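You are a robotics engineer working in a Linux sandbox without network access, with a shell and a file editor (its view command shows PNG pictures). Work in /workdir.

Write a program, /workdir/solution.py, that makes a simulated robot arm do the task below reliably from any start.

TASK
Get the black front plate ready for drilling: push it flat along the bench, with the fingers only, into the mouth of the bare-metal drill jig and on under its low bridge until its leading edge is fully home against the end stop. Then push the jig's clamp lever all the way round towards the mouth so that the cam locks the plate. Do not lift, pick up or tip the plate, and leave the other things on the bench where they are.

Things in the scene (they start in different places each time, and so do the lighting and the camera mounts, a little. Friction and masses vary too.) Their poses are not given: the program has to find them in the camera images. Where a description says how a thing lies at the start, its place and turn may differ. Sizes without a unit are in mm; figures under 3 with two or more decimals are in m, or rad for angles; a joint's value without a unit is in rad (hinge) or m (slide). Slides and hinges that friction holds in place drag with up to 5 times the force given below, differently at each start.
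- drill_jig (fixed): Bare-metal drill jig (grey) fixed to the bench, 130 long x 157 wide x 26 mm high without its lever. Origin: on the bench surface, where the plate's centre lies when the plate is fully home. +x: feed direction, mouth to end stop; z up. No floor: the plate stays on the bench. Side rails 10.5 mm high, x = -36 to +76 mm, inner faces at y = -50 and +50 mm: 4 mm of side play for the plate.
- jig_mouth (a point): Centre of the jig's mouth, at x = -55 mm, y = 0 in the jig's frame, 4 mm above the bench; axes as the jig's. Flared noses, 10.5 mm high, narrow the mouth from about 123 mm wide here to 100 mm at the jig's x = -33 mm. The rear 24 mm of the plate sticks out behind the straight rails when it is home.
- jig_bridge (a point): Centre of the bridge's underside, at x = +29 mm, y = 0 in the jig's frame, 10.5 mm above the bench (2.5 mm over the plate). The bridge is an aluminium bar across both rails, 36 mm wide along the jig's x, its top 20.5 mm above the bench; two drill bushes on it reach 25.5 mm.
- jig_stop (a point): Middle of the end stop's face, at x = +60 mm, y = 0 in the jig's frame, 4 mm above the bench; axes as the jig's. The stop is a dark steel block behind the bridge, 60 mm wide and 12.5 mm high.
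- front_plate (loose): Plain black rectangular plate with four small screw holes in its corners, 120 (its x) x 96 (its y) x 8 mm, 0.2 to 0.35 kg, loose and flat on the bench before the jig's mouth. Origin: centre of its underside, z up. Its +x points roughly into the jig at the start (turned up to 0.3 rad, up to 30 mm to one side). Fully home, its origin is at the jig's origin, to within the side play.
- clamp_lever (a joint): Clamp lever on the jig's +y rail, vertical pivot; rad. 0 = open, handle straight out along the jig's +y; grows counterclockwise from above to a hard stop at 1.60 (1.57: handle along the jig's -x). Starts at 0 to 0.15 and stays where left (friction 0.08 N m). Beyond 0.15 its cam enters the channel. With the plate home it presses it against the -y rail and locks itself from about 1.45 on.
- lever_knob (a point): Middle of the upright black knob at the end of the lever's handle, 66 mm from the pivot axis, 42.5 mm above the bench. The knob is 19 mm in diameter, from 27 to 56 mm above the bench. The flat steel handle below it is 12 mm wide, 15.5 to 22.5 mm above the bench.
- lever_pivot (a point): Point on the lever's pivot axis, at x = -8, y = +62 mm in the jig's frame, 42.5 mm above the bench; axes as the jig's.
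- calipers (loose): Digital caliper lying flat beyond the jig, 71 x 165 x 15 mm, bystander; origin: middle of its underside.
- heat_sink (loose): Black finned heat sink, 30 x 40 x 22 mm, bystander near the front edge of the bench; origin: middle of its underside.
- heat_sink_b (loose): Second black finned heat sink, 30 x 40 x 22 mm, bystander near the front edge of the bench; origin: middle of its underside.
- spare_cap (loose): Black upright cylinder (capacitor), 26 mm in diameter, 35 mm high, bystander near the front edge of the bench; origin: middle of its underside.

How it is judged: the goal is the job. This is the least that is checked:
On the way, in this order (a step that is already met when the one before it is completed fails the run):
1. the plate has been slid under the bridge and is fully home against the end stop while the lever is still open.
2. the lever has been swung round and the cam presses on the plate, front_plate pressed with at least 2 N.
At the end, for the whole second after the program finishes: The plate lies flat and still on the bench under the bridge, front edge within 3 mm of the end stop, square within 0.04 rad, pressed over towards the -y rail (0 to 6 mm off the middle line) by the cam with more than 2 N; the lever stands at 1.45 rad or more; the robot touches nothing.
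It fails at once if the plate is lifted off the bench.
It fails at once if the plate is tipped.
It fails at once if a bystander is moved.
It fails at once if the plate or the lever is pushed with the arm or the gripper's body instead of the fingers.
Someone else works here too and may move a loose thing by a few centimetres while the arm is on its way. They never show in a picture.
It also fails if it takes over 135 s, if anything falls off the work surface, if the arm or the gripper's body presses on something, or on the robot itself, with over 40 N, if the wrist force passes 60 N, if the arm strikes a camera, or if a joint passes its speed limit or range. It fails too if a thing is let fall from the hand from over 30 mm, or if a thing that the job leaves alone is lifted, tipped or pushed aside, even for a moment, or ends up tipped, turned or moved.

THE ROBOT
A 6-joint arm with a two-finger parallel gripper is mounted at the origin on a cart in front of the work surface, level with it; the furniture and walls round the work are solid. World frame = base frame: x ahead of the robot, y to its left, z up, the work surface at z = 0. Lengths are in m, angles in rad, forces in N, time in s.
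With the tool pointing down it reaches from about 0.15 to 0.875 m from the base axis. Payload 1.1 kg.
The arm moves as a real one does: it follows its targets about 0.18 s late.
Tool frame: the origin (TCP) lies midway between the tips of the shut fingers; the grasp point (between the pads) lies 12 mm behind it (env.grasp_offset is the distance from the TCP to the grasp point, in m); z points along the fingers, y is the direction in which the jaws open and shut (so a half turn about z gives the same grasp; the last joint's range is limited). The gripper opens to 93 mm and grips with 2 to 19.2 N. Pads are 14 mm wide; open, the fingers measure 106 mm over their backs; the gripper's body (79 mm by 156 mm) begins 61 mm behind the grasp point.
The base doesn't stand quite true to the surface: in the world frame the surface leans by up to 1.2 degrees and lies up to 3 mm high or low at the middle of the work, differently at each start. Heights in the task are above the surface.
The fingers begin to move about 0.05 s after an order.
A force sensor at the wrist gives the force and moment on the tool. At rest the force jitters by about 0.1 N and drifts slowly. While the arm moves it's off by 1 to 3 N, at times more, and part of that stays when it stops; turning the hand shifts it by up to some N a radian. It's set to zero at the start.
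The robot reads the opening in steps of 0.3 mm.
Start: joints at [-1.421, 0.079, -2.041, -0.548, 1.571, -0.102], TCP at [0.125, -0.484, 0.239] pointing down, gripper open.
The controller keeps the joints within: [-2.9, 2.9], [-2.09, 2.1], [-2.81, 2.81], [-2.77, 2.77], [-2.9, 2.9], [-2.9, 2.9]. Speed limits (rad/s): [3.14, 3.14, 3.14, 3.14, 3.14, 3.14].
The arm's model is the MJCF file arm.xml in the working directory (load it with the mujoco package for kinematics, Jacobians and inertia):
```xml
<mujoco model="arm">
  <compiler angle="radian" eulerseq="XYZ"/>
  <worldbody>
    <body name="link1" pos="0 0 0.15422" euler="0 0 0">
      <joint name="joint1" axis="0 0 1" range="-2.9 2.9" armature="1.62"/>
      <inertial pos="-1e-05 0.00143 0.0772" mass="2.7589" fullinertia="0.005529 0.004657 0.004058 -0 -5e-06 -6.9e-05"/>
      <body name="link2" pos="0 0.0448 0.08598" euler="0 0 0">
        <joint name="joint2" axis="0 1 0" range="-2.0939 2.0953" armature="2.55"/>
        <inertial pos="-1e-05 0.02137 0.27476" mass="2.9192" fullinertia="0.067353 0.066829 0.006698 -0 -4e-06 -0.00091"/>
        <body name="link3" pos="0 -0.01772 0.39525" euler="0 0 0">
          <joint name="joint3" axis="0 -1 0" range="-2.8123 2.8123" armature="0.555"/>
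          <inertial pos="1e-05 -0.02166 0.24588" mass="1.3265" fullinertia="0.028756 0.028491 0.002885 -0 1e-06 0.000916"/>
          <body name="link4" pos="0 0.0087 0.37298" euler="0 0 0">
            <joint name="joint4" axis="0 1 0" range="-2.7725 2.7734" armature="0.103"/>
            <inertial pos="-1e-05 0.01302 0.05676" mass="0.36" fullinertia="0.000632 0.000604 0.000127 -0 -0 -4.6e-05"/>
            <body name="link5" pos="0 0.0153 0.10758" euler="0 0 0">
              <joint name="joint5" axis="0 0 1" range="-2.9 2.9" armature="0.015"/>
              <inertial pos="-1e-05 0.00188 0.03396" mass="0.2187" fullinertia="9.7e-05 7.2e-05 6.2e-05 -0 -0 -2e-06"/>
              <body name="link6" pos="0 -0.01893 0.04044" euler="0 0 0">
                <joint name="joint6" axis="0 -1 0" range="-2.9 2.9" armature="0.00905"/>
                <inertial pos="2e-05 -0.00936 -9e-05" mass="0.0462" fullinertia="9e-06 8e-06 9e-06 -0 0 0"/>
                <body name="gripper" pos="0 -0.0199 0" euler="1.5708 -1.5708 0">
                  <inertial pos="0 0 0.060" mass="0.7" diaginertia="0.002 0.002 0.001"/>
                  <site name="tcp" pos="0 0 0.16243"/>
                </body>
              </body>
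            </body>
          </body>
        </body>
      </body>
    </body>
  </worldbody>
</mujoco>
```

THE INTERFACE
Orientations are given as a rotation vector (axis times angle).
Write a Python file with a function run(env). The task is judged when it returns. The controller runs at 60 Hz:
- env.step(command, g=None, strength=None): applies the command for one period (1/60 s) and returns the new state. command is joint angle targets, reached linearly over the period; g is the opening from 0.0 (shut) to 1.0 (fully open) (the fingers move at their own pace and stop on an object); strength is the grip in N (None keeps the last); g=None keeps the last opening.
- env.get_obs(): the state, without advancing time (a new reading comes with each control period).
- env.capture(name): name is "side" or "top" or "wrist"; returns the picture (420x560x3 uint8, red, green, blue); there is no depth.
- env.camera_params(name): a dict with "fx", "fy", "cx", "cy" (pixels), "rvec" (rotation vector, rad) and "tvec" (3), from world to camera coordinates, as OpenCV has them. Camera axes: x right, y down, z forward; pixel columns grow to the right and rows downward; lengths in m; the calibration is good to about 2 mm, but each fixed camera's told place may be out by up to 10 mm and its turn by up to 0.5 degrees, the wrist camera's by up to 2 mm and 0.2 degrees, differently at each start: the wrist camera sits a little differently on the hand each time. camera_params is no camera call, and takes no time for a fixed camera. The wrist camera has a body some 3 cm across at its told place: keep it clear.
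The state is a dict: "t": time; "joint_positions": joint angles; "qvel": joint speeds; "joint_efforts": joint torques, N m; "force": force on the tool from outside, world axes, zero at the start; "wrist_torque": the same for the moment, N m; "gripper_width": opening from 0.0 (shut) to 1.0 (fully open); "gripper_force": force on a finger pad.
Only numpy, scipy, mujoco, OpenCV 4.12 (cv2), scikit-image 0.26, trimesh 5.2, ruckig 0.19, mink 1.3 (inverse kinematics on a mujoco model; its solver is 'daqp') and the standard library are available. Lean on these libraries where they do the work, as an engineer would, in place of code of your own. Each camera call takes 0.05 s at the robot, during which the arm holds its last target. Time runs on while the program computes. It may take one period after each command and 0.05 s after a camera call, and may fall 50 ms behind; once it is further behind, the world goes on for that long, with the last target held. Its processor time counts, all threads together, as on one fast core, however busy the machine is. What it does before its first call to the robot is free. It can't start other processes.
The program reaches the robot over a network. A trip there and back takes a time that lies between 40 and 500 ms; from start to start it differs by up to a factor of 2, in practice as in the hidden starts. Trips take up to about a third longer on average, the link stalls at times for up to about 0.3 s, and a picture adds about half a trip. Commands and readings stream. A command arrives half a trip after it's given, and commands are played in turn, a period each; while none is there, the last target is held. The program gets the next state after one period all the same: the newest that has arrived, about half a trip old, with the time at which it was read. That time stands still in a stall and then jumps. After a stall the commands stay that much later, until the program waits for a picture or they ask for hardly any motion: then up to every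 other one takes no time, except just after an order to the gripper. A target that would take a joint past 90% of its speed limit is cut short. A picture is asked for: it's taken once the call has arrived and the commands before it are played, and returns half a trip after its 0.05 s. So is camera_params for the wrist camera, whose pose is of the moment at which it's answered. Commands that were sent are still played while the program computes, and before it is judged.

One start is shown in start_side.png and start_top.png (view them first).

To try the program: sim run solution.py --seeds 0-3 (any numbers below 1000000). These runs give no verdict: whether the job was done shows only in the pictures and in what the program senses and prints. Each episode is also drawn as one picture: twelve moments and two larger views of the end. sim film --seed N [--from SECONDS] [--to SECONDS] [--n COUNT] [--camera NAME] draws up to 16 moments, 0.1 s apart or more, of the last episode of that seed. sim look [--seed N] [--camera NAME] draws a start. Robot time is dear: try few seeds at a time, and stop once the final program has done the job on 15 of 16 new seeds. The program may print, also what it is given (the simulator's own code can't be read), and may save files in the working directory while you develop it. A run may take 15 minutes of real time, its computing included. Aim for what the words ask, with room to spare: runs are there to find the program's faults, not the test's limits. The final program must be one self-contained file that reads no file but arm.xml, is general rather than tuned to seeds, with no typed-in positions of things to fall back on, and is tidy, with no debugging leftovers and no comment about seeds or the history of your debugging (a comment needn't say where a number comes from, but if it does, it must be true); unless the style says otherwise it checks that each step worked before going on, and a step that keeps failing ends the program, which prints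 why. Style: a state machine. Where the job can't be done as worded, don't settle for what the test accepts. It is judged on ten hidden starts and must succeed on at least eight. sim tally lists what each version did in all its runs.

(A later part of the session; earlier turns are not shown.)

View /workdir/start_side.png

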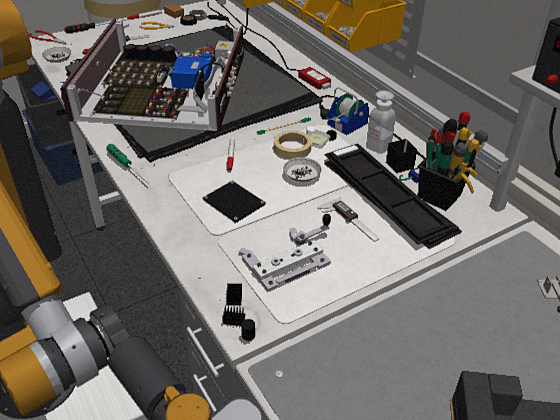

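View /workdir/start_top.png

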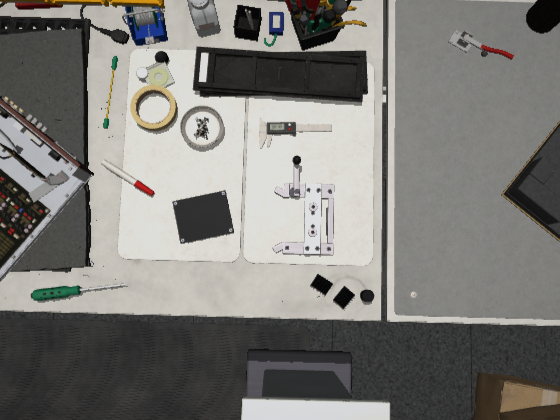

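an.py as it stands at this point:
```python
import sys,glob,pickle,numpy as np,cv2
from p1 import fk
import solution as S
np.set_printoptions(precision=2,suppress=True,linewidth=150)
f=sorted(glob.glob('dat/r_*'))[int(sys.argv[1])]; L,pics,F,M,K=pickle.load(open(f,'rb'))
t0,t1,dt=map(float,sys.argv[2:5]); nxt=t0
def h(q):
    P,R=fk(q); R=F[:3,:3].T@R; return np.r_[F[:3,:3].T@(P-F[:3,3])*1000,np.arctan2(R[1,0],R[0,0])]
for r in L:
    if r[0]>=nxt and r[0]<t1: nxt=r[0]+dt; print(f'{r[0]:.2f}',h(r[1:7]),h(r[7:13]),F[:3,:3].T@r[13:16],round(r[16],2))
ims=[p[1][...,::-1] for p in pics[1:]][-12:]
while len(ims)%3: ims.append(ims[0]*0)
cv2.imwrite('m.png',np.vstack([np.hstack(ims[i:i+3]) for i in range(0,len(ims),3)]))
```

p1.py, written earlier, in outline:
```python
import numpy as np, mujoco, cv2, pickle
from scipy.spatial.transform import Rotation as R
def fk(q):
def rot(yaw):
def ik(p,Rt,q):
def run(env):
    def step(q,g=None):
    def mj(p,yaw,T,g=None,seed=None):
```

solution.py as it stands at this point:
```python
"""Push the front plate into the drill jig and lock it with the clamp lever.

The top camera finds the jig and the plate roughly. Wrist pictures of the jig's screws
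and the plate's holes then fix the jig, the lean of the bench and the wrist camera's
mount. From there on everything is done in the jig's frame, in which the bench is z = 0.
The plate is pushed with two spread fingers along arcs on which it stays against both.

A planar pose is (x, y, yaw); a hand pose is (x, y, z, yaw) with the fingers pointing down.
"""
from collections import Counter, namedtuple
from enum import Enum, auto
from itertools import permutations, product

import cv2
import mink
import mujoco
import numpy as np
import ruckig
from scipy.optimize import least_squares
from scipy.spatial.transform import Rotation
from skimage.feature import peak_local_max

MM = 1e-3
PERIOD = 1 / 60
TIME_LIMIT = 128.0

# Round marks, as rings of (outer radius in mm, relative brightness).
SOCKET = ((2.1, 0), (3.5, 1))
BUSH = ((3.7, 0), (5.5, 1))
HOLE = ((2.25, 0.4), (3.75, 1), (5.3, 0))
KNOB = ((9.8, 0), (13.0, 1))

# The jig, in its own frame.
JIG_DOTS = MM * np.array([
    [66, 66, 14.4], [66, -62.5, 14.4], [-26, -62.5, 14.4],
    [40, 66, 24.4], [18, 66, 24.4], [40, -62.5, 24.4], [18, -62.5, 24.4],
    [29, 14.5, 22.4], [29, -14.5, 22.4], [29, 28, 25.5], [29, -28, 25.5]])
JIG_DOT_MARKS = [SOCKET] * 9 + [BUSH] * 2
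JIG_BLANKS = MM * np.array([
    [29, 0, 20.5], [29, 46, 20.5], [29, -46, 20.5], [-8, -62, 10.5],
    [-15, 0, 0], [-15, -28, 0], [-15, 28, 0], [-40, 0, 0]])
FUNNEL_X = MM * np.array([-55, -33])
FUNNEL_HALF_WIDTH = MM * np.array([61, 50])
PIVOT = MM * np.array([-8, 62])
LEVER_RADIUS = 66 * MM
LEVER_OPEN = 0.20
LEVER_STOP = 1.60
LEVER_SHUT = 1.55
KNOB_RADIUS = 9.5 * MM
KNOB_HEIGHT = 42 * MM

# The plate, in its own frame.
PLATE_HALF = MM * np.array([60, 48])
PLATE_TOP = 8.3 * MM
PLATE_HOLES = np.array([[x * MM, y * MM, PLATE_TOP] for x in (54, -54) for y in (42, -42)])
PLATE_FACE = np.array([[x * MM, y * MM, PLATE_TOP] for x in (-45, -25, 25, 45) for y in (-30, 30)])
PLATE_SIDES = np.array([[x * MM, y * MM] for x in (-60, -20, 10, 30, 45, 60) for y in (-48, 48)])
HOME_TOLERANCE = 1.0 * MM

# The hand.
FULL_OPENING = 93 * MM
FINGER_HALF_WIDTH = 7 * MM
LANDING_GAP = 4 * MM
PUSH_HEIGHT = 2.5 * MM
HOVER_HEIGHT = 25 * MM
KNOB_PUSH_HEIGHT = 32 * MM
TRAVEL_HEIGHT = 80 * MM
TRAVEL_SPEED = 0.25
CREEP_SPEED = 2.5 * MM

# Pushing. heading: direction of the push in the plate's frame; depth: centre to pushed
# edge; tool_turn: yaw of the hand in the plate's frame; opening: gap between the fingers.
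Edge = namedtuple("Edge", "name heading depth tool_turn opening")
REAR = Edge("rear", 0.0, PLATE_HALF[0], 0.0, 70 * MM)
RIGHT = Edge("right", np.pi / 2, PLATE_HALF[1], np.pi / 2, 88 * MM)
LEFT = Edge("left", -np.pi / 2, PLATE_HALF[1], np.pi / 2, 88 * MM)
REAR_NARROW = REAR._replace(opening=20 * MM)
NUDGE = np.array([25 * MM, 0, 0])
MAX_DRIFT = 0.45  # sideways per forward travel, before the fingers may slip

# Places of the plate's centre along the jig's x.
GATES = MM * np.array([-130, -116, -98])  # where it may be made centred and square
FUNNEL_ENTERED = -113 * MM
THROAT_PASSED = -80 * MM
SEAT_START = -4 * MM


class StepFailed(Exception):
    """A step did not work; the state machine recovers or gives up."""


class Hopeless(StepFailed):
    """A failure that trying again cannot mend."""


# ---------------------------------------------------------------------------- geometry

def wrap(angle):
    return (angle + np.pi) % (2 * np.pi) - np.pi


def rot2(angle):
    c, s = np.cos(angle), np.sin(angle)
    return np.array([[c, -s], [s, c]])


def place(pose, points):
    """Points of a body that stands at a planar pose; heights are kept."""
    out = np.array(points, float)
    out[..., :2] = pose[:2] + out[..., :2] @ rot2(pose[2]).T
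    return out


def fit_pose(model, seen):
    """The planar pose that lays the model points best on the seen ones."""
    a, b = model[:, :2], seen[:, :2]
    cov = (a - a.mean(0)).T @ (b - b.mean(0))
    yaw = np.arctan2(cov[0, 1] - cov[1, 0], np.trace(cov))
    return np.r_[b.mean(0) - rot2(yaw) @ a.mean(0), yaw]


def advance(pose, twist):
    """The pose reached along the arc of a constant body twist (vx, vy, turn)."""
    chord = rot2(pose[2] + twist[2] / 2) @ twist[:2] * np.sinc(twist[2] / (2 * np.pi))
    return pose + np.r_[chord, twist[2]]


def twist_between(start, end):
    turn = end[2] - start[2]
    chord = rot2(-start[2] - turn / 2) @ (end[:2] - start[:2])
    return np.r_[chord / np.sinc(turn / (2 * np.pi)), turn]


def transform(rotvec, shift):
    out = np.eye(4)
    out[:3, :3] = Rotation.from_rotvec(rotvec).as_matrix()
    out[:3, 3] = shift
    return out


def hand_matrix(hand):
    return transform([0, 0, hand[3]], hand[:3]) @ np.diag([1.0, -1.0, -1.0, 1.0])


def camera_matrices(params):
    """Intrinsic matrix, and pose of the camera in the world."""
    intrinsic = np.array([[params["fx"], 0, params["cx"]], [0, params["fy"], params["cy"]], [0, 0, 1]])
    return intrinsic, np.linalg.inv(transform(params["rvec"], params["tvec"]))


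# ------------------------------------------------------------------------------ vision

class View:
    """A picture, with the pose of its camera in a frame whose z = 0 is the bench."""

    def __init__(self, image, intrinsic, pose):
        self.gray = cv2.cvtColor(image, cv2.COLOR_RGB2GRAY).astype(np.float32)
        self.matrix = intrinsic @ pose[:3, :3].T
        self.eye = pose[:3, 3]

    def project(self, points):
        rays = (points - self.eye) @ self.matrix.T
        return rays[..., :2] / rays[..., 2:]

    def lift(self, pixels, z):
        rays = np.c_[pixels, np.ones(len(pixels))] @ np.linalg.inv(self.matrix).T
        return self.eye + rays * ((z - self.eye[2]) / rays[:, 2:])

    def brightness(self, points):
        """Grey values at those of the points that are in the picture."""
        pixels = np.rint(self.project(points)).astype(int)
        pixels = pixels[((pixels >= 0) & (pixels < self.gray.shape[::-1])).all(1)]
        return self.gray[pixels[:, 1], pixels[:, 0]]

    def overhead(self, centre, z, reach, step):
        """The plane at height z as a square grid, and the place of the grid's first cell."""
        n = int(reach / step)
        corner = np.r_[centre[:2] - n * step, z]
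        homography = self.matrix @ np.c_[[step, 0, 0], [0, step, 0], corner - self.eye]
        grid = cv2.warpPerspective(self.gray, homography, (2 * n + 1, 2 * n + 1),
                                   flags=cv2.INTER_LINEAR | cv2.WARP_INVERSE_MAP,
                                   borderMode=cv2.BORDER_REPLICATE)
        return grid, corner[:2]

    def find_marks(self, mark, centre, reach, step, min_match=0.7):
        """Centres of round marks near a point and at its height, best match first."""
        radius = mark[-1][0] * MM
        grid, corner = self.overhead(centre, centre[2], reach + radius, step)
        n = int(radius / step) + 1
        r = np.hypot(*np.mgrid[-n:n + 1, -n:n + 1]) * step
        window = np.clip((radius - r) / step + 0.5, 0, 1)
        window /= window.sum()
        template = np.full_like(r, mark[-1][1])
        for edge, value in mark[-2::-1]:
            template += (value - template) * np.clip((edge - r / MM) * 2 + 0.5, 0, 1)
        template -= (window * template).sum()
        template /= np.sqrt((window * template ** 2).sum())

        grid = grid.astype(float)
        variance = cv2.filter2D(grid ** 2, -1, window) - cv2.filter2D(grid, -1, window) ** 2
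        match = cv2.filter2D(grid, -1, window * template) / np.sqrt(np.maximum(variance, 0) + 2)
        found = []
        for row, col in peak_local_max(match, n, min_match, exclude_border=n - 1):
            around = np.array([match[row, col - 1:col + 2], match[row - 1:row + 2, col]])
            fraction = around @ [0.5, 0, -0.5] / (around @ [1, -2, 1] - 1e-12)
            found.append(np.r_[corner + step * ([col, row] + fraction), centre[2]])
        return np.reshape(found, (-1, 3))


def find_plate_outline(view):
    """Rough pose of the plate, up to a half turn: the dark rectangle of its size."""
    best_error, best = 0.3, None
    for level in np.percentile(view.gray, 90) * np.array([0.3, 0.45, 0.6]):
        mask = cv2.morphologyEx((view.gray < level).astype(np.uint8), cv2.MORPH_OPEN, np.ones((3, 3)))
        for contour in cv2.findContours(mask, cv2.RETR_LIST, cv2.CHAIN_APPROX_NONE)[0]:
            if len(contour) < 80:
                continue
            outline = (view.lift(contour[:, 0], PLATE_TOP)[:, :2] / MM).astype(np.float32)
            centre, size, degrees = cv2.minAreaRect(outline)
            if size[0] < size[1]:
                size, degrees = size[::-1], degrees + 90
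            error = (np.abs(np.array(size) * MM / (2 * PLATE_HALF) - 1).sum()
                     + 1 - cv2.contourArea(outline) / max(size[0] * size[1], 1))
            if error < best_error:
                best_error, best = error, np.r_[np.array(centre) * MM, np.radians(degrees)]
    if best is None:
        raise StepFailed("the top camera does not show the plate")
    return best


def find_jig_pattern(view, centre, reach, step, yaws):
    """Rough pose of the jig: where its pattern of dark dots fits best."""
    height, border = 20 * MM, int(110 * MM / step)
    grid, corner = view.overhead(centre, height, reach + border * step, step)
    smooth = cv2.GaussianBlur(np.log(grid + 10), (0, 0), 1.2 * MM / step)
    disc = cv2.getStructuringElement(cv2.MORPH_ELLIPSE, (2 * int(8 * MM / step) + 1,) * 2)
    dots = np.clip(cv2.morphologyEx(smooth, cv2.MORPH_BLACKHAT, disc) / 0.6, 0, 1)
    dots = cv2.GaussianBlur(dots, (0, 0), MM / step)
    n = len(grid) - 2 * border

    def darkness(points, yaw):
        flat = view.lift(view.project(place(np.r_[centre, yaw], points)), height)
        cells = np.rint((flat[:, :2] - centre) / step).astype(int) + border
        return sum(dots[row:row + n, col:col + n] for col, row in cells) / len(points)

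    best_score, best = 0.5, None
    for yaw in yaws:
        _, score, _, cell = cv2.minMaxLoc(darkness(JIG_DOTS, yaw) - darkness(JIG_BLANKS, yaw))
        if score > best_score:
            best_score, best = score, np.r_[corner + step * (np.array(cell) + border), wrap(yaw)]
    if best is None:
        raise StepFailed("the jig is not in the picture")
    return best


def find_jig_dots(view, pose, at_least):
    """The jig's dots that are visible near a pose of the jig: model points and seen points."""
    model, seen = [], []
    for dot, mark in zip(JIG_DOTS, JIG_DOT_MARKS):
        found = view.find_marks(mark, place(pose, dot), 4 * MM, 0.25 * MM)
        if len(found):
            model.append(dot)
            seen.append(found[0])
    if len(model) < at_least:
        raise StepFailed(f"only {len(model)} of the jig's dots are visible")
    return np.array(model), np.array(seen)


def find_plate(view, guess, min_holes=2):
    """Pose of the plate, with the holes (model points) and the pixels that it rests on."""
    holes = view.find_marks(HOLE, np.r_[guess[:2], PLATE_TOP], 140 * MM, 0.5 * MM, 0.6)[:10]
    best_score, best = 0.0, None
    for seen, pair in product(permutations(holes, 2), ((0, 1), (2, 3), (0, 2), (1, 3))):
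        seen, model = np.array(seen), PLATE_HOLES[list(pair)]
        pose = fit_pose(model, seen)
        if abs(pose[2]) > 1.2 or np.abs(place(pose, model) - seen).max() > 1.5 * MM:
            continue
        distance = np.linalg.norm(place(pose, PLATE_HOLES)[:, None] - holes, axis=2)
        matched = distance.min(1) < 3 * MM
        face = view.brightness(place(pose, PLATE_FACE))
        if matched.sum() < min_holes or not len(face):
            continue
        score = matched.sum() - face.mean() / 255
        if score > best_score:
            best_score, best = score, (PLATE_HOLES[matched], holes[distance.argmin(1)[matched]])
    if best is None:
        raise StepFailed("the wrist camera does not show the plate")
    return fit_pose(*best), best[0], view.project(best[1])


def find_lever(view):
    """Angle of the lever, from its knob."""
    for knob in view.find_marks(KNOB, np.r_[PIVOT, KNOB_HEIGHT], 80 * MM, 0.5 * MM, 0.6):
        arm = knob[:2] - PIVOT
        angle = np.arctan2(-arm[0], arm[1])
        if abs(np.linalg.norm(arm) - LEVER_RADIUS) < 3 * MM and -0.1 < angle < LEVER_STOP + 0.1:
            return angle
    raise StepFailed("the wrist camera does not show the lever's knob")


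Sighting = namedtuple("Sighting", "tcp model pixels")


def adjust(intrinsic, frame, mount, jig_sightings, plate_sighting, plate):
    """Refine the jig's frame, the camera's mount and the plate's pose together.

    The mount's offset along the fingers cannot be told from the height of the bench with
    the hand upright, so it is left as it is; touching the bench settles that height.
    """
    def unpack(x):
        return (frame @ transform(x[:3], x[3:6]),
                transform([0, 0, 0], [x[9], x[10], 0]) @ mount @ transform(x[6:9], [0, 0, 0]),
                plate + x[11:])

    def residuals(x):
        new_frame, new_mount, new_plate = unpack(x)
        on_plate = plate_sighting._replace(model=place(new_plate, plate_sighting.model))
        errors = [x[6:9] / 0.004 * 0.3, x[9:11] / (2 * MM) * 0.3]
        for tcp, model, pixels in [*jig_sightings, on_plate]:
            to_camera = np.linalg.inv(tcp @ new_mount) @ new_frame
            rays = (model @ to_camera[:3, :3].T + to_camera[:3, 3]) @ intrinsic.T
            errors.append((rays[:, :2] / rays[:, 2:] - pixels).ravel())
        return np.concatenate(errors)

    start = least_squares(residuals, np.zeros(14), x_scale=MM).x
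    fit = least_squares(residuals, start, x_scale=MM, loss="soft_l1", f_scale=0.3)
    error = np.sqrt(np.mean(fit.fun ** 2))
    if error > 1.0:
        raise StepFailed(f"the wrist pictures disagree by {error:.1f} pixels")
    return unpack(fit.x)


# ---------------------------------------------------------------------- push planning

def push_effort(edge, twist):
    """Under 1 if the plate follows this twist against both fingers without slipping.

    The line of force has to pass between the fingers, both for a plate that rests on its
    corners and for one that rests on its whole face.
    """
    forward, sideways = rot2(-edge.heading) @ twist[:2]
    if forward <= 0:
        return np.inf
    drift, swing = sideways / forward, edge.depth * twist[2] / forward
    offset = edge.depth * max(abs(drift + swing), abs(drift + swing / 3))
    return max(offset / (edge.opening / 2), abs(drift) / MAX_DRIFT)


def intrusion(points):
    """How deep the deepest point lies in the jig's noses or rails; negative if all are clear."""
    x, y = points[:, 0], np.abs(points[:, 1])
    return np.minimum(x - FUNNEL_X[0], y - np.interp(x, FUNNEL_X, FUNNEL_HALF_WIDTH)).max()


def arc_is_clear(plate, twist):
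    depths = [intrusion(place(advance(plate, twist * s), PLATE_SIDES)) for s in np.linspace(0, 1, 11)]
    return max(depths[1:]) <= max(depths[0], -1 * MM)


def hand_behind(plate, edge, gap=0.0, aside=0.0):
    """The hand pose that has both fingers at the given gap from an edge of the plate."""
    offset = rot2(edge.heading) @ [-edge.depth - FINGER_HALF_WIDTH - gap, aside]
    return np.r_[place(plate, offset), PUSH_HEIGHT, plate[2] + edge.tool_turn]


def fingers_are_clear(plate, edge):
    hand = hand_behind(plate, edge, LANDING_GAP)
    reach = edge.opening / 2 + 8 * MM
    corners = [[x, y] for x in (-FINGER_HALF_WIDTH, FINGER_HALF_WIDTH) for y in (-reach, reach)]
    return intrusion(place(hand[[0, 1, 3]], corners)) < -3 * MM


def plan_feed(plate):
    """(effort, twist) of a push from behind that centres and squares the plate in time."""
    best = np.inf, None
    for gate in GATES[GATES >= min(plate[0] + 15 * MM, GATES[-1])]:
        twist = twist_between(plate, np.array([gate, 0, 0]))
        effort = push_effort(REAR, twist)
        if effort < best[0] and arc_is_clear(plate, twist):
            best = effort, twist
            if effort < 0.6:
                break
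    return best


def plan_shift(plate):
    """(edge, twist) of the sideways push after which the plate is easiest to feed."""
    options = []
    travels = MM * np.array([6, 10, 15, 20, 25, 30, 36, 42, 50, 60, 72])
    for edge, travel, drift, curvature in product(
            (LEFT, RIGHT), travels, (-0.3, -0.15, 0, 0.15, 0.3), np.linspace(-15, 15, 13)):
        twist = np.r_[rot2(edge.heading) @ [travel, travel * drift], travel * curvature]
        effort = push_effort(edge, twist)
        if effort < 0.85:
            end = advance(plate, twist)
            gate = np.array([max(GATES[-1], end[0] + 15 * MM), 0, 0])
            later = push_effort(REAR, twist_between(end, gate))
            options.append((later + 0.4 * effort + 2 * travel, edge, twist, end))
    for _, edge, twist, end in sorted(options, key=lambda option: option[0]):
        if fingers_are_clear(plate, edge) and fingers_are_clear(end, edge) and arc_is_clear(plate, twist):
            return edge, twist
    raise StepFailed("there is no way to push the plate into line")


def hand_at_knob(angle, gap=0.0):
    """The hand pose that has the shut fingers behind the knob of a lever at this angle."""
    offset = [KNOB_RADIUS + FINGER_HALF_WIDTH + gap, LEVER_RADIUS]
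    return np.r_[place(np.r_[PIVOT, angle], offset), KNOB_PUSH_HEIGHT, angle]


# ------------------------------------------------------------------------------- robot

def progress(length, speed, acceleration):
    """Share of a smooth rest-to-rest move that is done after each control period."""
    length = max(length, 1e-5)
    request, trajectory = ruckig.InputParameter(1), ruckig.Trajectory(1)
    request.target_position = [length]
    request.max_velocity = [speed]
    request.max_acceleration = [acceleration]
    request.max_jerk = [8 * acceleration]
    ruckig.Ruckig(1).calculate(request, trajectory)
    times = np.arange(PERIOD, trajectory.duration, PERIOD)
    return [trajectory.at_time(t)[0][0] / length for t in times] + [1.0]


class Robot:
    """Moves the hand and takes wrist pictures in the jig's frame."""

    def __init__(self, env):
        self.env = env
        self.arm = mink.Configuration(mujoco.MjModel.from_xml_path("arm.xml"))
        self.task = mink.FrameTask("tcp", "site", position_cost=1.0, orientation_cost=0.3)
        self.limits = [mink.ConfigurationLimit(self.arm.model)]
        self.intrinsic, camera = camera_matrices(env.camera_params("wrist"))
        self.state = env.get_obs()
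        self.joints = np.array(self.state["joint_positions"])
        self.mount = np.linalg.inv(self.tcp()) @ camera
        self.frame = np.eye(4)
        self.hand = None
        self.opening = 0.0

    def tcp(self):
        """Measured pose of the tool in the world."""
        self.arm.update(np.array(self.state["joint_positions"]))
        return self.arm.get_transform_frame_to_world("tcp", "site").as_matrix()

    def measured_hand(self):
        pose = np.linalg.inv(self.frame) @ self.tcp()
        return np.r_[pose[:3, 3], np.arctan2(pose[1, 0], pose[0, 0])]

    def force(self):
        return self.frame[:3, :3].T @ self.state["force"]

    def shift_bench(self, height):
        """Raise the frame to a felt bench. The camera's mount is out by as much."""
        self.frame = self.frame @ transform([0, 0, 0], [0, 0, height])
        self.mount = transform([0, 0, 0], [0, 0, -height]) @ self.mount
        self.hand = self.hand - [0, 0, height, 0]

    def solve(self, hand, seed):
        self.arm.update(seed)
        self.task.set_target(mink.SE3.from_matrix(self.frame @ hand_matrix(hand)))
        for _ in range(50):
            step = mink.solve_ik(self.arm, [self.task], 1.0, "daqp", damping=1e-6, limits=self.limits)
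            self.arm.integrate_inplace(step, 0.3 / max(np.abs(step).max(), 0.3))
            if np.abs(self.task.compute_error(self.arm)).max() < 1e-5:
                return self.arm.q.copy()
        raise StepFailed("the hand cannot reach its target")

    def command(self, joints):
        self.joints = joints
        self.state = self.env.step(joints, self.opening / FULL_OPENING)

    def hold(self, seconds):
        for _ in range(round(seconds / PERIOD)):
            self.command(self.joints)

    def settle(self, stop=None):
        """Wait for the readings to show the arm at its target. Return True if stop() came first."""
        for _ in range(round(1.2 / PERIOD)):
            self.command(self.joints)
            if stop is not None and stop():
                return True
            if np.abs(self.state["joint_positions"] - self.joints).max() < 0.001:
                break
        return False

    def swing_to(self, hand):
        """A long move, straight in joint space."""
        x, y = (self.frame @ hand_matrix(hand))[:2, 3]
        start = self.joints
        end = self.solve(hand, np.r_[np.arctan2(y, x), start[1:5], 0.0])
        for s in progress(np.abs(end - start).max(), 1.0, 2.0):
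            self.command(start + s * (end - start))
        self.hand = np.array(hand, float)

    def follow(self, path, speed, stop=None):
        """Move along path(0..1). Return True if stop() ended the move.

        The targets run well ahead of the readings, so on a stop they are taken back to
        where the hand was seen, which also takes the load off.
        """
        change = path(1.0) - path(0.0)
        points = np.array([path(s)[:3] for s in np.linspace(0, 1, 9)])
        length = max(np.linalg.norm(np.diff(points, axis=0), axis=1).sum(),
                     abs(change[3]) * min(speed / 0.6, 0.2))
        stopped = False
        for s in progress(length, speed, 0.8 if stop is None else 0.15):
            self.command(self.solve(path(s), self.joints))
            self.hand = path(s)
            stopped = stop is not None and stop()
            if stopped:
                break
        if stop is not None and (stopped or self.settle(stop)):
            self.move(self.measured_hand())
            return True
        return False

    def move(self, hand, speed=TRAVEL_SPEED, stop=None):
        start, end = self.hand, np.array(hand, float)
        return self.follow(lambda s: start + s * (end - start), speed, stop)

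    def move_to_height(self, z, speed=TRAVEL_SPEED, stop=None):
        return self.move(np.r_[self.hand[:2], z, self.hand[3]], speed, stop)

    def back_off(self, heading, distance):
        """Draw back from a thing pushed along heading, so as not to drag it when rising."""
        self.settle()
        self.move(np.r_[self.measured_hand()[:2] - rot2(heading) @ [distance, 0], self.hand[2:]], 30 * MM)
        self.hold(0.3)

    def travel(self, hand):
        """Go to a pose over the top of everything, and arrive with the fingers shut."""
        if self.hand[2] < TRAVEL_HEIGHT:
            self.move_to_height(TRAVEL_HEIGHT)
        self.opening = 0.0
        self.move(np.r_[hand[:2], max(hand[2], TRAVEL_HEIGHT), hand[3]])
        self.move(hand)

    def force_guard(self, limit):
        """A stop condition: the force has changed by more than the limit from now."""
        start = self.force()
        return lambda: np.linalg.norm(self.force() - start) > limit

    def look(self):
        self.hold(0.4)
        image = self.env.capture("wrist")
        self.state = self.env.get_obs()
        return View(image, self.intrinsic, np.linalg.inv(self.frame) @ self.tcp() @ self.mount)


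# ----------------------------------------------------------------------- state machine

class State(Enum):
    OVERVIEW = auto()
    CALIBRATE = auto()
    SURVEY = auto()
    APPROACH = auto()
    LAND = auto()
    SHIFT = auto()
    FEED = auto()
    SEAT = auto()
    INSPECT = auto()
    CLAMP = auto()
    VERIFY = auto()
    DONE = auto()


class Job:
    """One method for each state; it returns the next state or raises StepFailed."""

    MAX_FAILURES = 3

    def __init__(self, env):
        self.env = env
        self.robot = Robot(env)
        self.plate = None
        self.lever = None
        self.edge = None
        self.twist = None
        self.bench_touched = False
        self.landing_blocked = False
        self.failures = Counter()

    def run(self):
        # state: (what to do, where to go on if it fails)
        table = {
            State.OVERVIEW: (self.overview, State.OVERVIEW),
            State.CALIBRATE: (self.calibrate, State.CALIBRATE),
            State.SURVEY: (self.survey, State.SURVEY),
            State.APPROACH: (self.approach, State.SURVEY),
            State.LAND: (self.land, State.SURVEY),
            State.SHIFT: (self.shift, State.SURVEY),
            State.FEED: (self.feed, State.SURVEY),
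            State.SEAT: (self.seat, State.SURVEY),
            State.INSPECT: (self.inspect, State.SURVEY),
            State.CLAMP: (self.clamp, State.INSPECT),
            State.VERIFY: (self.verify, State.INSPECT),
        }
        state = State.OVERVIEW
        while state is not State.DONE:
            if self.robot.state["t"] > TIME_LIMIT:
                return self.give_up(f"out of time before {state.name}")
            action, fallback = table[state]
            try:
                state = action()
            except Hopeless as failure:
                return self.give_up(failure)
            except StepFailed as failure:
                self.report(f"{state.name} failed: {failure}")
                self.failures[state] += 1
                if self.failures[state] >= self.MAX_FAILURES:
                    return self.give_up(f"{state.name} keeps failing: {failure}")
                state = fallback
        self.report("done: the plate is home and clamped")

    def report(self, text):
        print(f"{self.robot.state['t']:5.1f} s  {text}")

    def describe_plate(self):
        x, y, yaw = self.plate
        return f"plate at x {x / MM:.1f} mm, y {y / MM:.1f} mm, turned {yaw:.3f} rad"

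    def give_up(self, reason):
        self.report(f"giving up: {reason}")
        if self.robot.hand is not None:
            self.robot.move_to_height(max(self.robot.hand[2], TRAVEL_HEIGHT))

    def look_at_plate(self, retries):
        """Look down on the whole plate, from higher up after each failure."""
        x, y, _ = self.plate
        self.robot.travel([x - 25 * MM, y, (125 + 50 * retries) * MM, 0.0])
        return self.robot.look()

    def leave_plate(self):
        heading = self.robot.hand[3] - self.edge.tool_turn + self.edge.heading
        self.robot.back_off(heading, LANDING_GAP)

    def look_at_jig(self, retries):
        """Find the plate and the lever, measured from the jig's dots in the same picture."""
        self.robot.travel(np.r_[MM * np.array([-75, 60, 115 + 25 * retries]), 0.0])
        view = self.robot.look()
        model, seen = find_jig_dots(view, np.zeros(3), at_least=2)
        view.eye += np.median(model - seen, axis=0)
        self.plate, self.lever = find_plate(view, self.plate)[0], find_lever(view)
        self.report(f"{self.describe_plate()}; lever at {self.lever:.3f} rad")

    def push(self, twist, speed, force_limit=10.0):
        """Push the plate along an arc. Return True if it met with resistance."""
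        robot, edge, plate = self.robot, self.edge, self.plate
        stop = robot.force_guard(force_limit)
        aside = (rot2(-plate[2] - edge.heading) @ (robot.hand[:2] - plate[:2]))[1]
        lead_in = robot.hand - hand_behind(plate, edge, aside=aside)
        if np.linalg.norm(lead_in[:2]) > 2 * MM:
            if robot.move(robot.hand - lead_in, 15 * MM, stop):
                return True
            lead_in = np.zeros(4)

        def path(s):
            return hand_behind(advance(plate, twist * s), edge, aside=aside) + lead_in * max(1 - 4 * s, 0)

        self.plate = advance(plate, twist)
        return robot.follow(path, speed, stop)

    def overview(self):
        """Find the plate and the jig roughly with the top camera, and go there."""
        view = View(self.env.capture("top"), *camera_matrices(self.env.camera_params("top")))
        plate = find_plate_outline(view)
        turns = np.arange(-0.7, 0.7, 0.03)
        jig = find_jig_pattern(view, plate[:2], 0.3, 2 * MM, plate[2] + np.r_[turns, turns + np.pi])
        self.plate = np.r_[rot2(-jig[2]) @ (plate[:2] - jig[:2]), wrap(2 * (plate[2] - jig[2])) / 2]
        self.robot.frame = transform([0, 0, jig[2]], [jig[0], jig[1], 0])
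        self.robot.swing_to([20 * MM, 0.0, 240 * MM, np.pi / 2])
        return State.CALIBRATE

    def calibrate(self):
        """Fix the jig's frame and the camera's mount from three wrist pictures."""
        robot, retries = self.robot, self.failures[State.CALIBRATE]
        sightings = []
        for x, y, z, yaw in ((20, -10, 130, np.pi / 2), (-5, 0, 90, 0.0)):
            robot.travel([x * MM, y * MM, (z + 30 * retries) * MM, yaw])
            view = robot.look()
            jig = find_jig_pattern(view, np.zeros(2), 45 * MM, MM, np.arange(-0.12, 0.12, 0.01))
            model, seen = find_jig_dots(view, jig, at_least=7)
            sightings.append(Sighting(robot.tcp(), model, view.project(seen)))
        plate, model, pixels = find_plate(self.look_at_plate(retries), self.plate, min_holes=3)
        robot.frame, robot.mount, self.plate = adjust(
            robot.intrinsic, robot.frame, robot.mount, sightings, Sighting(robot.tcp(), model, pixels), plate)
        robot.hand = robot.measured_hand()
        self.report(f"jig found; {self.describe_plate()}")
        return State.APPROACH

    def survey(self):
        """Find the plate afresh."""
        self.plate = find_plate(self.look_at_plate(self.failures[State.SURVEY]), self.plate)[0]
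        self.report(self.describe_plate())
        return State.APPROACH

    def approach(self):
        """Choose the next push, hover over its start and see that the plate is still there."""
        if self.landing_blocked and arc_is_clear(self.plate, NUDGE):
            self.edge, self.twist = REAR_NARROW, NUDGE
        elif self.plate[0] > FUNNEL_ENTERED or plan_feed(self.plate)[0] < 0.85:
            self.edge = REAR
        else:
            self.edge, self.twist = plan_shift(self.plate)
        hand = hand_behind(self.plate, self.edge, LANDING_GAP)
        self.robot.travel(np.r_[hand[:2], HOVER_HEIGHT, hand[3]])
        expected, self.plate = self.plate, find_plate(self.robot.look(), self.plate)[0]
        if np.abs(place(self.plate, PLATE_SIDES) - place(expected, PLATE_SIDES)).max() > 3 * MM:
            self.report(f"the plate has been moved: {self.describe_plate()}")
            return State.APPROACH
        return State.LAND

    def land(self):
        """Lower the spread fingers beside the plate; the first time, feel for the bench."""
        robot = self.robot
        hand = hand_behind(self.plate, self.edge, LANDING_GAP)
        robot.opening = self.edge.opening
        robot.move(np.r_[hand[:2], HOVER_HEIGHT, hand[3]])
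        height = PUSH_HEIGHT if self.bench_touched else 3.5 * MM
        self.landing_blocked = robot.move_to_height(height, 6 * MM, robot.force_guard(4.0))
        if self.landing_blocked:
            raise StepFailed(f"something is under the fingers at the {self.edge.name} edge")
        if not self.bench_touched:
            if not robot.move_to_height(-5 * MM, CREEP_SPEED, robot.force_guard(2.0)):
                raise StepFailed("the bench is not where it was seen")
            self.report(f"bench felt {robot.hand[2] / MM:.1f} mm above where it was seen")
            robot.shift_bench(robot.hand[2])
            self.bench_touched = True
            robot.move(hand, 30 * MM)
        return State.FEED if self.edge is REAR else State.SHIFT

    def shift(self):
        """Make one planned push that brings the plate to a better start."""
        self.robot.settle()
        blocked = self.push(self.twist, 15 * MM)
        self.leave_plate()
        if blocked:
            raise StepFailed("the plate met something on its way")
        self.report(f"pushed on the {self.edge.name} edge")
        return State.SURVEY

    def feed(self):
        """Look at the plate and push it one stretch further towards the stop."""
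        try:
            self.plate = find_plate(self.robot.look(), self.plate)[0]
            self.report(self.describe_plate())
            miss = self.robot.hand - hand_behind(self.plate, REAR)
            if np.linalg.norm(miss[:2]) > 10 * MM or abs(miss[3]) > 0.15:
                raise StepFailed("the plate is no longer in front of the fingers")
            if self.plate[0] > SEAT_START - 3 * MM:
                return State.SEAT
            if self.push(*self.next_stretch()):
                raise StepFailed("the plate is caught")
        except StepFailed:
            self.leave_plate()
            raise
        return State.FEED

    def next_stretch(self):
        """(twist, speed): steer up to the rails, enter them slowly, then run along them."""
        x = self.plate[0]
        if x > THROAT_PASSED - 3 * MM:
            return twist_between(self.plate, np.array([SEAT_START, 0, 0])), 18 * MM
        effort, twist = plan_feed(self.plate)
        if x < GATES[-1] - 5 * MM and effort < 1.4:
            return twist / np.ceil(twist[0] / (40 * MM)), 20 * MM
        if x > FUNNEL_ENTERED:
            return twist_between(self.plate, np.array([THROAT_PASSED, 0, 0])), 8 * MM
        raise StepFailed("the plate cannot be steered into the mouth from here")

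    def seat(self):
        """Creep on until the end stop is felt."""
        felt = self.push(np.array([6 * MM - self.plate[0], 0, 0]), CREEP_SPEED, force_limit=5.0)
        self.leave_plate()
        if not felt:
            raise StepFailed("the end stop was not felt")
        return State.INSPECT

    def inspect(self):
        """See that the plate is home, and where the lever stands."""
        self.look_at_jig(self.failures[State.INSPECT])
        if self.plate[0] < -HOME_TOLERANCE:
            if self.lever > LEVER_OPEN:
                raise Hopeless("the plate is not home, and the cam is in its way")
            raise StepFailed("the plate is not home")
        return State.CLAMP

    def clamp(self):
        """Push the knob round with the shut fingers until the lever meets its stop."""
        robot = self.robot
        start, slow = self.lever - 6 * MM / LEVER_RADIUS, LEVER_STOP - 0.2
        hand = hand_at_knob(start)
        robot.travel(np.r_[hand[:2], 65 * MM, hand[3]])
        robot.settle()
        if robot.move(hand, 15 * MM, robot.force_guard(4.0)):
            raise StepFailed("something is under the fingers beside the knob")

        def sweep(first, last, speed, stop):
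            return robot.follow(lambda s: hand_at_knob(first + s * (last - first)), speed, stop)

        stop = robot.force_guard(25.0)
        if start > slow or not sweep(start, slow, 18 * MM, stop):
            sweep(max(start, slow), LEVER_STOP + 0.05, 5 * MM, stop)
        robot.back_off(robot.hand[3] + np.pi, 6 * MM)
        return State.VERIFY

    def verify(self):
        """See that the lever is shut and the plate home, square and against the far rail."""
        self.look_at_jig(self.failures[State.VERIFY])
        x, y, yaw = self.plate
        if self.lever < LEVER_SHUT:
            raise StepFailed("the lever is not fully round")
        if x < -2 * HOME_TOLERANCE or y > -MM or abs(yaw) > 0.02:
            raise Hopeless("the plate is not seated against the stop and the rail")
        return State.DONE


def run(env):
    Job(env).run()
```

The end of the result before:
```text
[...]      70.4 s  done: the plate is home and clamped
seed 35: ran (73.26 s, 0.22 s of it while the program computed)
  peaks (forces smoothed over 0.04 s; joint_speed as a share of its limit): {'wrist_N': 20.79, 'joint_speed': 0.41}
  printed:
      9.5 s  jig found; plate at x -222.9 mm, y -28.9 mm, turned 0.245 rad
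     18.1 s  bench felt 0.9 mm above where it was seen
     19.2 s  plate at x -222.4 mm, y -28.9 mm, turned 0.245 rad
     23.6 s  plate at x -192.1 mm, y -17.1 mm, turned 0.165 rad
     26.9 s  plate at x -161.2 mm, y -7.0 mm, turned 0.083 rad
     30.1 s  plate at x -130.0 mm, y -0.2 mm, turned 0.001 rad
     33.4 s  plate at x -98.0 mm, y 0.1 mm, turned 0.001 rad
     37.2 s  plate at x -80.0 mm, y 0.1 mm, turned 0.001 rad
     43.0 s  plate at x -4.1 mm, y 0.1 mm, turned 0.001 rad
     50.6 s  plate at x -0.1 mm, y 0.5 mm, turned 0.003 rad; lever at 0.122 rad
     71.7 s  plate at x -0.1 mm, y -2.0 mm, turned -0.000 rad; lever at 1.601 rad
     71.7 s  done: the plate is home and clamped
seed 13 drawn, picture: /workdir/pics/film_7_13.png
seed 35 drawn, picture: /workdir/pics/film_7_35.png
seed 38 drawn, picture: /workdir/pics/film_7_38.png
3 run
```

```bash
cd /workdir; python - <<'E'
import glob,pickle
for f in sorted(glob.glob('dat/r_*')): print(f,pickle.load(open(f,'rb'))[0][-1,0])
E
for i in 1 2 3; do python an.py $i 20.5 25 0.25 | awk '{print}' > o$i.txt; done; grep -l ' 1\.5[67]\]' o?.txt | xargs cat
```

```text
dat/r_306ae0d4.pkl 68.4083
dat/r_306aefd2.pkl 71.225
dat/r_306aefdb.pkl 69.85
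dat/r_306af0b5.pkl 84.7083
20.50 [-163.79  -85.4     2.5     1.57] [-163.76  -85.11   -0.32    1.57] [  2.29 -12.77  19.18] 0.95
20.75 [-163.79  -85.4     2.5     1.57] [-163.74  -85.27   -0.13    1.57] [ 0.5  -3.73  7.2 ] 0.95
21.00 [-163.79  -85.4     2.5     1.57] [-163.7   -85.36    1.49    1.57] [0.12 0.08 0.01] 0.95
21.25 [-163.79  -85.38    2.5     1.57] [-163.73  -85.03    2.43    1.57] [-0.17  0.05  0.  ] 0.95
21.50 [-163.79  -82.35    2.5     1.57] [-163.74  -84.95    2.64    1.57] [-0.16  0.34 -0.17] 0.95
21.76 [-163.79  -81.4     2.5     1.57] [-163.69  -85.32    2.46    1.57] [-0.21  0.24 -0.02] 0.95
22.02 [-163.79  -81.4     2.5     1.57] [-164.05  -82.73    3.32    1.57] [0.   0.05 0.07] 0.95
22.29 [-163.79  -81.4     2.5     1.57] [-164.09  -81.73    2.75    1.57] [-0.19 -1.45  1.85] 0.95
22.55 [-163.78  -78.33    2.5     1.57] [-164.08  -81.68    2.59    1.57] [-0.2  -3.06  4.11] 0.95
22.80 [-163.77  -75.08    2.5     1.57] [-164.06  -81.65    2.49    1.57] [-0.38 -5.28  6.26] 0.95
23.06 [-163.98  -79.44    2.47    1.57] [-163.93  -80.04    2.35    1.57] [-0.46 -4.95  4.84] 0.95
23.31 [-164.06  -81.63    2.46    1.57] [-163.76  -76.85    2.33    1.57] [-0.38 -4.68  4.95] 0.95
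23.57 [-164.06  -81.63    2.46    1.57] [-163.32  -76.18    2.22    1.57] [ 0.28 -0.14  0.65] 0.95
23.88 [-164.06  -81.63    2.46    1.57] [-163.42  -81.1     2.13    1.57] [-0.06  0.27 -0.02] 0.95
24.13 [-163.63  -85.16    2.46    1.57] [-163.93  -81.51    2.42    1.57] [-0.05  0.13 -0.06] 0.95
24.42 [-163.62  -85.27    2.46    1.57] [-164.02  -81.83    2.47    1.57] [-0.12  0.29 -0.03] 0.95
24.72 [-163.62  -85.28   12.49    1.57] [-163.67  -84.86    2.46    1.57] [-0.01  0.25  0.21] 0.95
24.98 [-163.62  -85.27   58.21    1.57] [-163.63  -85.17    2.76    1.57] [ 0.19  0.23 -0.25] 0.95
```

```bash
cd /workdir; python - <<'E'
s=open('solution.py').read()
def rep(a,b,n=1):
    global s
    assert s.count(a)==n,(a,s.count(a)); s=s.replace(a,b)
def between(a,b,new):
    global s
    i=s.index(a); j=s.index(b,i); s=s[:i]+new+s[j:]
between("    def force_guard","    def look(self)",'''    def force_guard(self, limit, vertical_weight=1.0):
        """A stop condition: the force has changed by more than the limit from now."""
        start = self.force()
        return lambda: np.linalg.norm((self.force() - start) * [1, 1, vertical_weight]) > limit

''')
rep('''force_limit=10.0):
        """Push the plate along an arc. Return True if it met with resistance."""''','''force_limit=12.0):
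        """Push the plate along an arc. Return True if it met with resistance.

        Fingers that rub on the plate's edge press it down a little, which is no obstacle,
        so vertical force counts for less.
        """''')
rep("robot.force_guard(force_limit)","robot.force_guard(force_limit, vertical_weight=0.4)")
rep('''force_limit=5.0)
        self.leave_plate()
        if not felt:
            raise StepFailed("the end stop was not felt")
''','''force_limit=5.0)
        short = hand_behind(np.zeros(3), REAR)[0] - self.robot.hand[0]
        if felt and short > HOME_TOLERANCE:
            raise StepFailed(f"the plate stuck {short / MM:.1f} mm before the end stop")
        self.report("end stop felt" if felt else "end stop not felt; the picture must tell")
        self.leave_plate()
''')
rep("LEVER_SHUT = 1.55","LEVER_SHUT = 1.575")
rep('''            sweep(max(start, slow), LEVER_STOP + 0.05, 5 * MM, stop)''','''            overtravel = 0.05 + 0.02 * self.failures[State.VERIFY]
            sweep(max(start, slow), LEVER_STOP + overtravel, 5 * MM, stop)''')
rep("TIME_LIMIT = 128.0","TIME_LIMIT = 135.0")
between("        # state: (what","        state = State.OVERVIEW",'''        # state: (what to do, where to go on if it fails, seconds that it may take)
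        table = {
            State.OVERVIEW: (self.overview, State.OVERVIEW, 6),
            State.CALIBRATE: (self.calibrate, State.CALIBRATE, 10),
            State.SURVEY: (self.survey, State.SURVEY, 5),
            State.APPROACH: (self.approach, State.SURVEY, 5),
            State.LAND: (self.land, State.SURVEY, 10),
            State.SHIFT: (self.shift, State.SURVEY, 10),
            State.FEED: (self.feed, State.SURVEY, 8),
            State.SEAT: (self.seat, State.FEED, 8),
            State.INSPECT: (self.inspect, State.SURVEY, 5),
            State.CLAMP: (self.clamp, State.INSPECT, 21),
            State.VERIFY: (self.verify, State.INSPECT, 5),
        }
''')
rep('''            if self.robot.state["t"] > TIME_LIMIT:
                return self.give_up(f"out of time before {state.name}")
            action, fallback = table[state]
''','''            action, fallback, seconds = table[state]
            if self.robot.state["t"] + seconds > TIME_LIMIT:
                return self.give_up(f"no time is left for {state.name}")
''')
open('solution.py','w').write(s)
E
cat solution.py tail.py > dev.py; rm dat/r_*; sim run dev.py --seeds 9,25,46,11
```

```text
seed 9: ran (88.36 s, 0.24 s of it while the program computed)
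  peaks (forces smoothed over 0.04 s; joint_speed as a share of its limit): {'wrist_N': 19.78, 'joint_speed': 0.42}
  printed:
      9.6 s  jig found; plate at x -179.7 mm, y 22.1 mm, turned 0.251 rad
     20.4 s  bench felt -0.7 mm above where it was seen
     26.0 s  pushed on the left edge
     29.5 s  plate at x -172.8 mm, y -2.1 mm, turned 0.000 rad
     37.3 s  plate at x -172.1 mm, y -1.8 mm, turned 0.001 rad
     41.3 s  plate at x -150.9 mm, y -0.7 mm, turned -0.000 rad
     44.1 s  plate at x -129.9 mm, y -0.0 mm, turned -0.000 rad
     47.5 s  plate at x -97.9 mm, y -0.0 mm, turned -0.000 rad
     51.4 s  plate at x -80.0 mm, y -0.0 mm, turned -0.000 rad
     57.3 s  plate at x -4.1 mm, y 0.0 mm, turned -0.000 rad
     61.0 s  end stop felt
     65.3 s  plate at x -0.0 mm, y 0.3 mm, turned 0.001 rad; lever at 0.005 rad
     86.8 s  plate at x -0.1 mm, y -2.0 mm, turned -0.001 rad; lever at 1.602 rad
     86.8 s  done: the plate is home and clamped
seed 25: ran (73.48 s, 0.18 s of it while the program computed)
  peaks (forces smoothed over 0.04 s; joint_speed as a share of its limit): {'wrist_N': 11.25, 'joint_speed': 0.41}
  printed:
      9.3 s  jig found; plate at x -229.8 mm, y -18.3 mm, turned 0.172 rad
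     18.2 s  bench felt -0.5 mm above where it was seen
     19.3 s  plate at x -229.3 mm, y -17.9 mm, turned 0.173 rad
     23.3 s  plate at x -196.7 mm, y -10.1 mm, turned 0.117 rad
     26.5 s  plate at x -163.7 mm, y -3.9 mm, turned 0.060 rad
     29.7 s  plate at x -130.2 mm, y 0.1 mm, turned 0.002 rad
     32.8 s  plate at x -98.2 mm, y 0.1 mm, turned 0.002 rad
     36.6 s  plate at x -80.2 mm, y 0.1 mm, turned 0.002 rad
     42.4 s  plate at x -4.4 mm, y -0.0 mm, turned 0.002 rad
     45.9 s  end stop felt
     50.1 s  plate at x -0.2 mm, y 0.0 mm, turned 0.005 rad; lever at 0.020 rad
     72.0 s  plate at x -0.0 mm, y -2.0 mm, turned -0.002 rad; lever at 1.600 rad
     72.0 s  done: the plate is home and clamped
seed 46: ran (66.73 s, 0.23 s of it while the program computed)
  peaks (forces smoothed over 0.04 s; joint_speed as a share of its limit): {'wrist_N': 12.72, 'joint_speed': 0.41}
  printed:
      9.3 s  jig found; plate at x -164.5 mm, y -23.8 mm, turned 0.166 rad
     18.2 s  bench felt -0.5 mm above where it was seen
     19.4 s  plate at x -164.0 mm, y -23.7 mm, turned 0.166 rad
     23.6 s  plate at x -131.5 mm, y -11.0 mm, turned 0.084 rad
     26.9 s  plate at x -98.1 mm, y 0.1 mm, turned 0.001 rad
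     30.6 s  plate at x -80.0 mm, y 0.2 mm, turned 0.002 rad
     36.4 s  plate at x -4.1 mm, y 0.2 mm, turned 0.002 rad
     39.6 s  end stop felt
     43.8 s  plate at x -0.1 mm, y 0.4 mm, turned 0.005 rad; lever at 0.078 rad
     65.2 s  plate at x 0.0 mm, y -2.0 mm, turned -0.000 rad; lever at 1.600 rad
     65.2 s  done: the plate is home and clamped
seed 11: ran (76.58 s, 0.19 s of it while the program computed)
  peaks (forces smoothed over 0.04 s; joint_speed as a share of its limit): {'wrist_N': 12.4, 'joint_speed': 0.41}
  printed:
     10.3 s  jig found; plate at x -219.8 mm, y 22.6 mm, turned -0.222 rad
     19.2 s  bench felt 0.5 mm above where it was seen
     20.5 s  plate at x -219.4 mm, y 23.0 mm, turned -0.222 rad
     24.9 s  plate at x -190.1 mm, y 13.1 mm, turned -0.149 rad
     28.5 s  plate at x -160.2 mm, y 5.4 mm, turned -0.075 rad
     32.0 s  plate at x -130.0 mm, y -0.0 mm, turned -0.000 rad
     35.5 s  plate at x -98.0 mm, y -0.0 mm, turned -0.000 rad
     39.4 s  plate at x -80.0 mm, y -0.0 mm, turned -0.000 rad
     45.6 s  plate at x -4.1 mm, y -0.0 mm, turned -0.001 rad
     48.8 s  end stop felt
     53.1 s  plate at x -0.1 mm, y -0.1 mm, turned 0.001 rad; lever at 0.143 rad
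     74.9 s  plate at x -0.1 mm, y -2.1 mm, turned 0.000 rad; lever at 1.601 rad
     74.9 s  done: the plate is home and clamped
seed 9 drawn, picture: /workdir/pics/film_11_9.png
seed 11 drawn, picture: /workdir/pics/film_11_11.png
seed 25 drawn, picture: /workdir/pics/film_11_25.png
seed 46 drawn, picture: /workdir/pics/film_11_46.png
4 run
```

```bash
cd /workdir; cat > t5.py <<'E'
from solution import *
import pickle,glob
from p1 import fk
def top(v,mark,c,reach,step):
    for th in np.arange(.98,.3,-.02):
        if len(v.find_marks(mark,c,reach,step,th)): return round(th,2)
    return 0
for f in sorted(glob.glob('dat/r_*')):
    L,pics,F,M,K=pickle.load(open(f,'rb')); out=[]; g=np.array([-.19,0,0])
    for i in range(3,len(pics)):
        P,R=fk(pics[i][2]['joint_positions']); T=np.eye(4);T[:3,:3]=R;T[:3,3]=P
        v=View(pics[i][1],K,np.linalg.inv(F)@T@M)
        try: g,m,_=find_plate(v,g)
        except StepFailed: out.append('X'); continue
        out.append((len(m),float(min(top(v,HOLE,h,.003,.0005) for h in place(g,m)))))
        if i>=len(pics)-2:
            a=find_lever(v); k=np.r_[place(np.r_[PIVOT,a],[0,LEVER_RADIUS]),KNOB_HEIGHT]
            out.append(f'knob {top(v,KNOB,k,.003,.0005)} dots {len(find_jig_dots(v,np.zeros(3),0)[0])}')
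    print(out)
E
python t5.py
cat solution.py tail.py > dev.py; cat >> dev.py <<'E'
_cal,_land=Job.calibrate,Job.land
def cal(s):
    r=_cal(s); s.plate=s.plate+[.025,.028,-.1]; return r
n=[0]
def land(s):
    n[0]+=1
    if n[0]==1: s.plate=np.r_[place(s.plate,rot2(s.edge.heading)@[.02,0]),s.plate[2]]
    return _land(s)
Job.calibrate,Job.land=cal,land
E
sim run dev.py --seeds 42
```

```text
[(4, 0.94), (2, 0.9), (2, 0.92), (2, 0.94), (2, 0.88), (2, 0.94), (2, 0.96), (2, 0.96), 'knob 0.82 dots 7', (2, 0.96), 'knob 0.8 dots 7']
[(4, 0.96), (2, 0.96), (2, 0.94), (2, 0.96), (2, 0.96), (2, 0.96), (2, 0.96), (2, 0.96), (2, 0.96), (2, 0.96), 'knob 0.82 dots 7', (2, 0.92), 'knob 0.84 dots 7']
[(4, 0.96), (2, 0.96), (2, 0.96), (2, 0.96), (2, 0.96), (2, 0.96), (2, 0.96), (2, 0.96), (2, 0.96), (2, 0.96), 'knob 0.84 dots 7', (2, 0.96), 'knob 0.84 dots 7']
[(4, 0.94), (2, 0.94), (4, 0.94), (2, 0.9), (2, 0.9), (2, 0.94), (2, 0.94), (2, 0.94), (2, 0.94), (2, 0.94), (2, 0.94), 'knob 0.82 dots 7', (2, 0.94), 'knob 0.8 dots 7']
seed 42: ran (115.68 s, 0.31 s of it while the program computed)
  peaks (forces smoothed over 0.04 s; joint_speed as a share of its limit): {'wrist_N': 31.03, 'joint_speed': 0.45}
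  printed:
      9.6 s  jig found; plate at x -223.4 mm, y 25.5 mm, turned 0.172 rad
     13.0 s  the plate has been moved: plate at x -223.3 mm, y 26.2 mm, turned 0.172 rad
     21.2 s  LAND failed: something is under the fingers at the rear edge
     23.7 s  plate at x -222.9 mm, y 25.5 mm, turned 0.172 rad
     33.0 s  bench felt -0.5 mm above where it was seen
     37.8 s  pushed on the rear edge
     40.3 s  plate at x -198.0 mm, y 29.9 mm, turned 0.173 rad
     53.3 s  pushed on the left edge
     56.8 s  plate at x -193.5 mm, y -5.8 mm, turned 0.085 rad
     64.6 s  plate at x -192.7 mm, y -5.1 mm, turned 0.085 rad
     69.0 s  plate at x -161.1 mm, y -1.7 mm, turned 0.043 rad
     72.2 s  plate at x -129.8 mm, y 0.0 mm, turned 0.001 rad
     75.5 s  plate at x -97.8 mm, y 0.0 mm, turned 0.000 rad
     79.2 s  plate at x -79.8 mm, y 0.0 mm, turned 0.000 rad
     85.1 s  plate at x -3.9 mm, y 0.0 mm, turned 0.000 rad
     88.4 s  end stop felt
     92.7 s  plate at x -0.1 mm, y 0.3 mm, turned 0.002 rad; lever at 0.021 rad
    114.2 s  plate at x -0.1 mm, y -2.1 mm, turned -0.001 rad; lever at 1.602 rad
    114.2 s  done: the plate is home and clamped
seed 42 drawn, picture: /workdir/pics/film_12_42.png
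1 run
```

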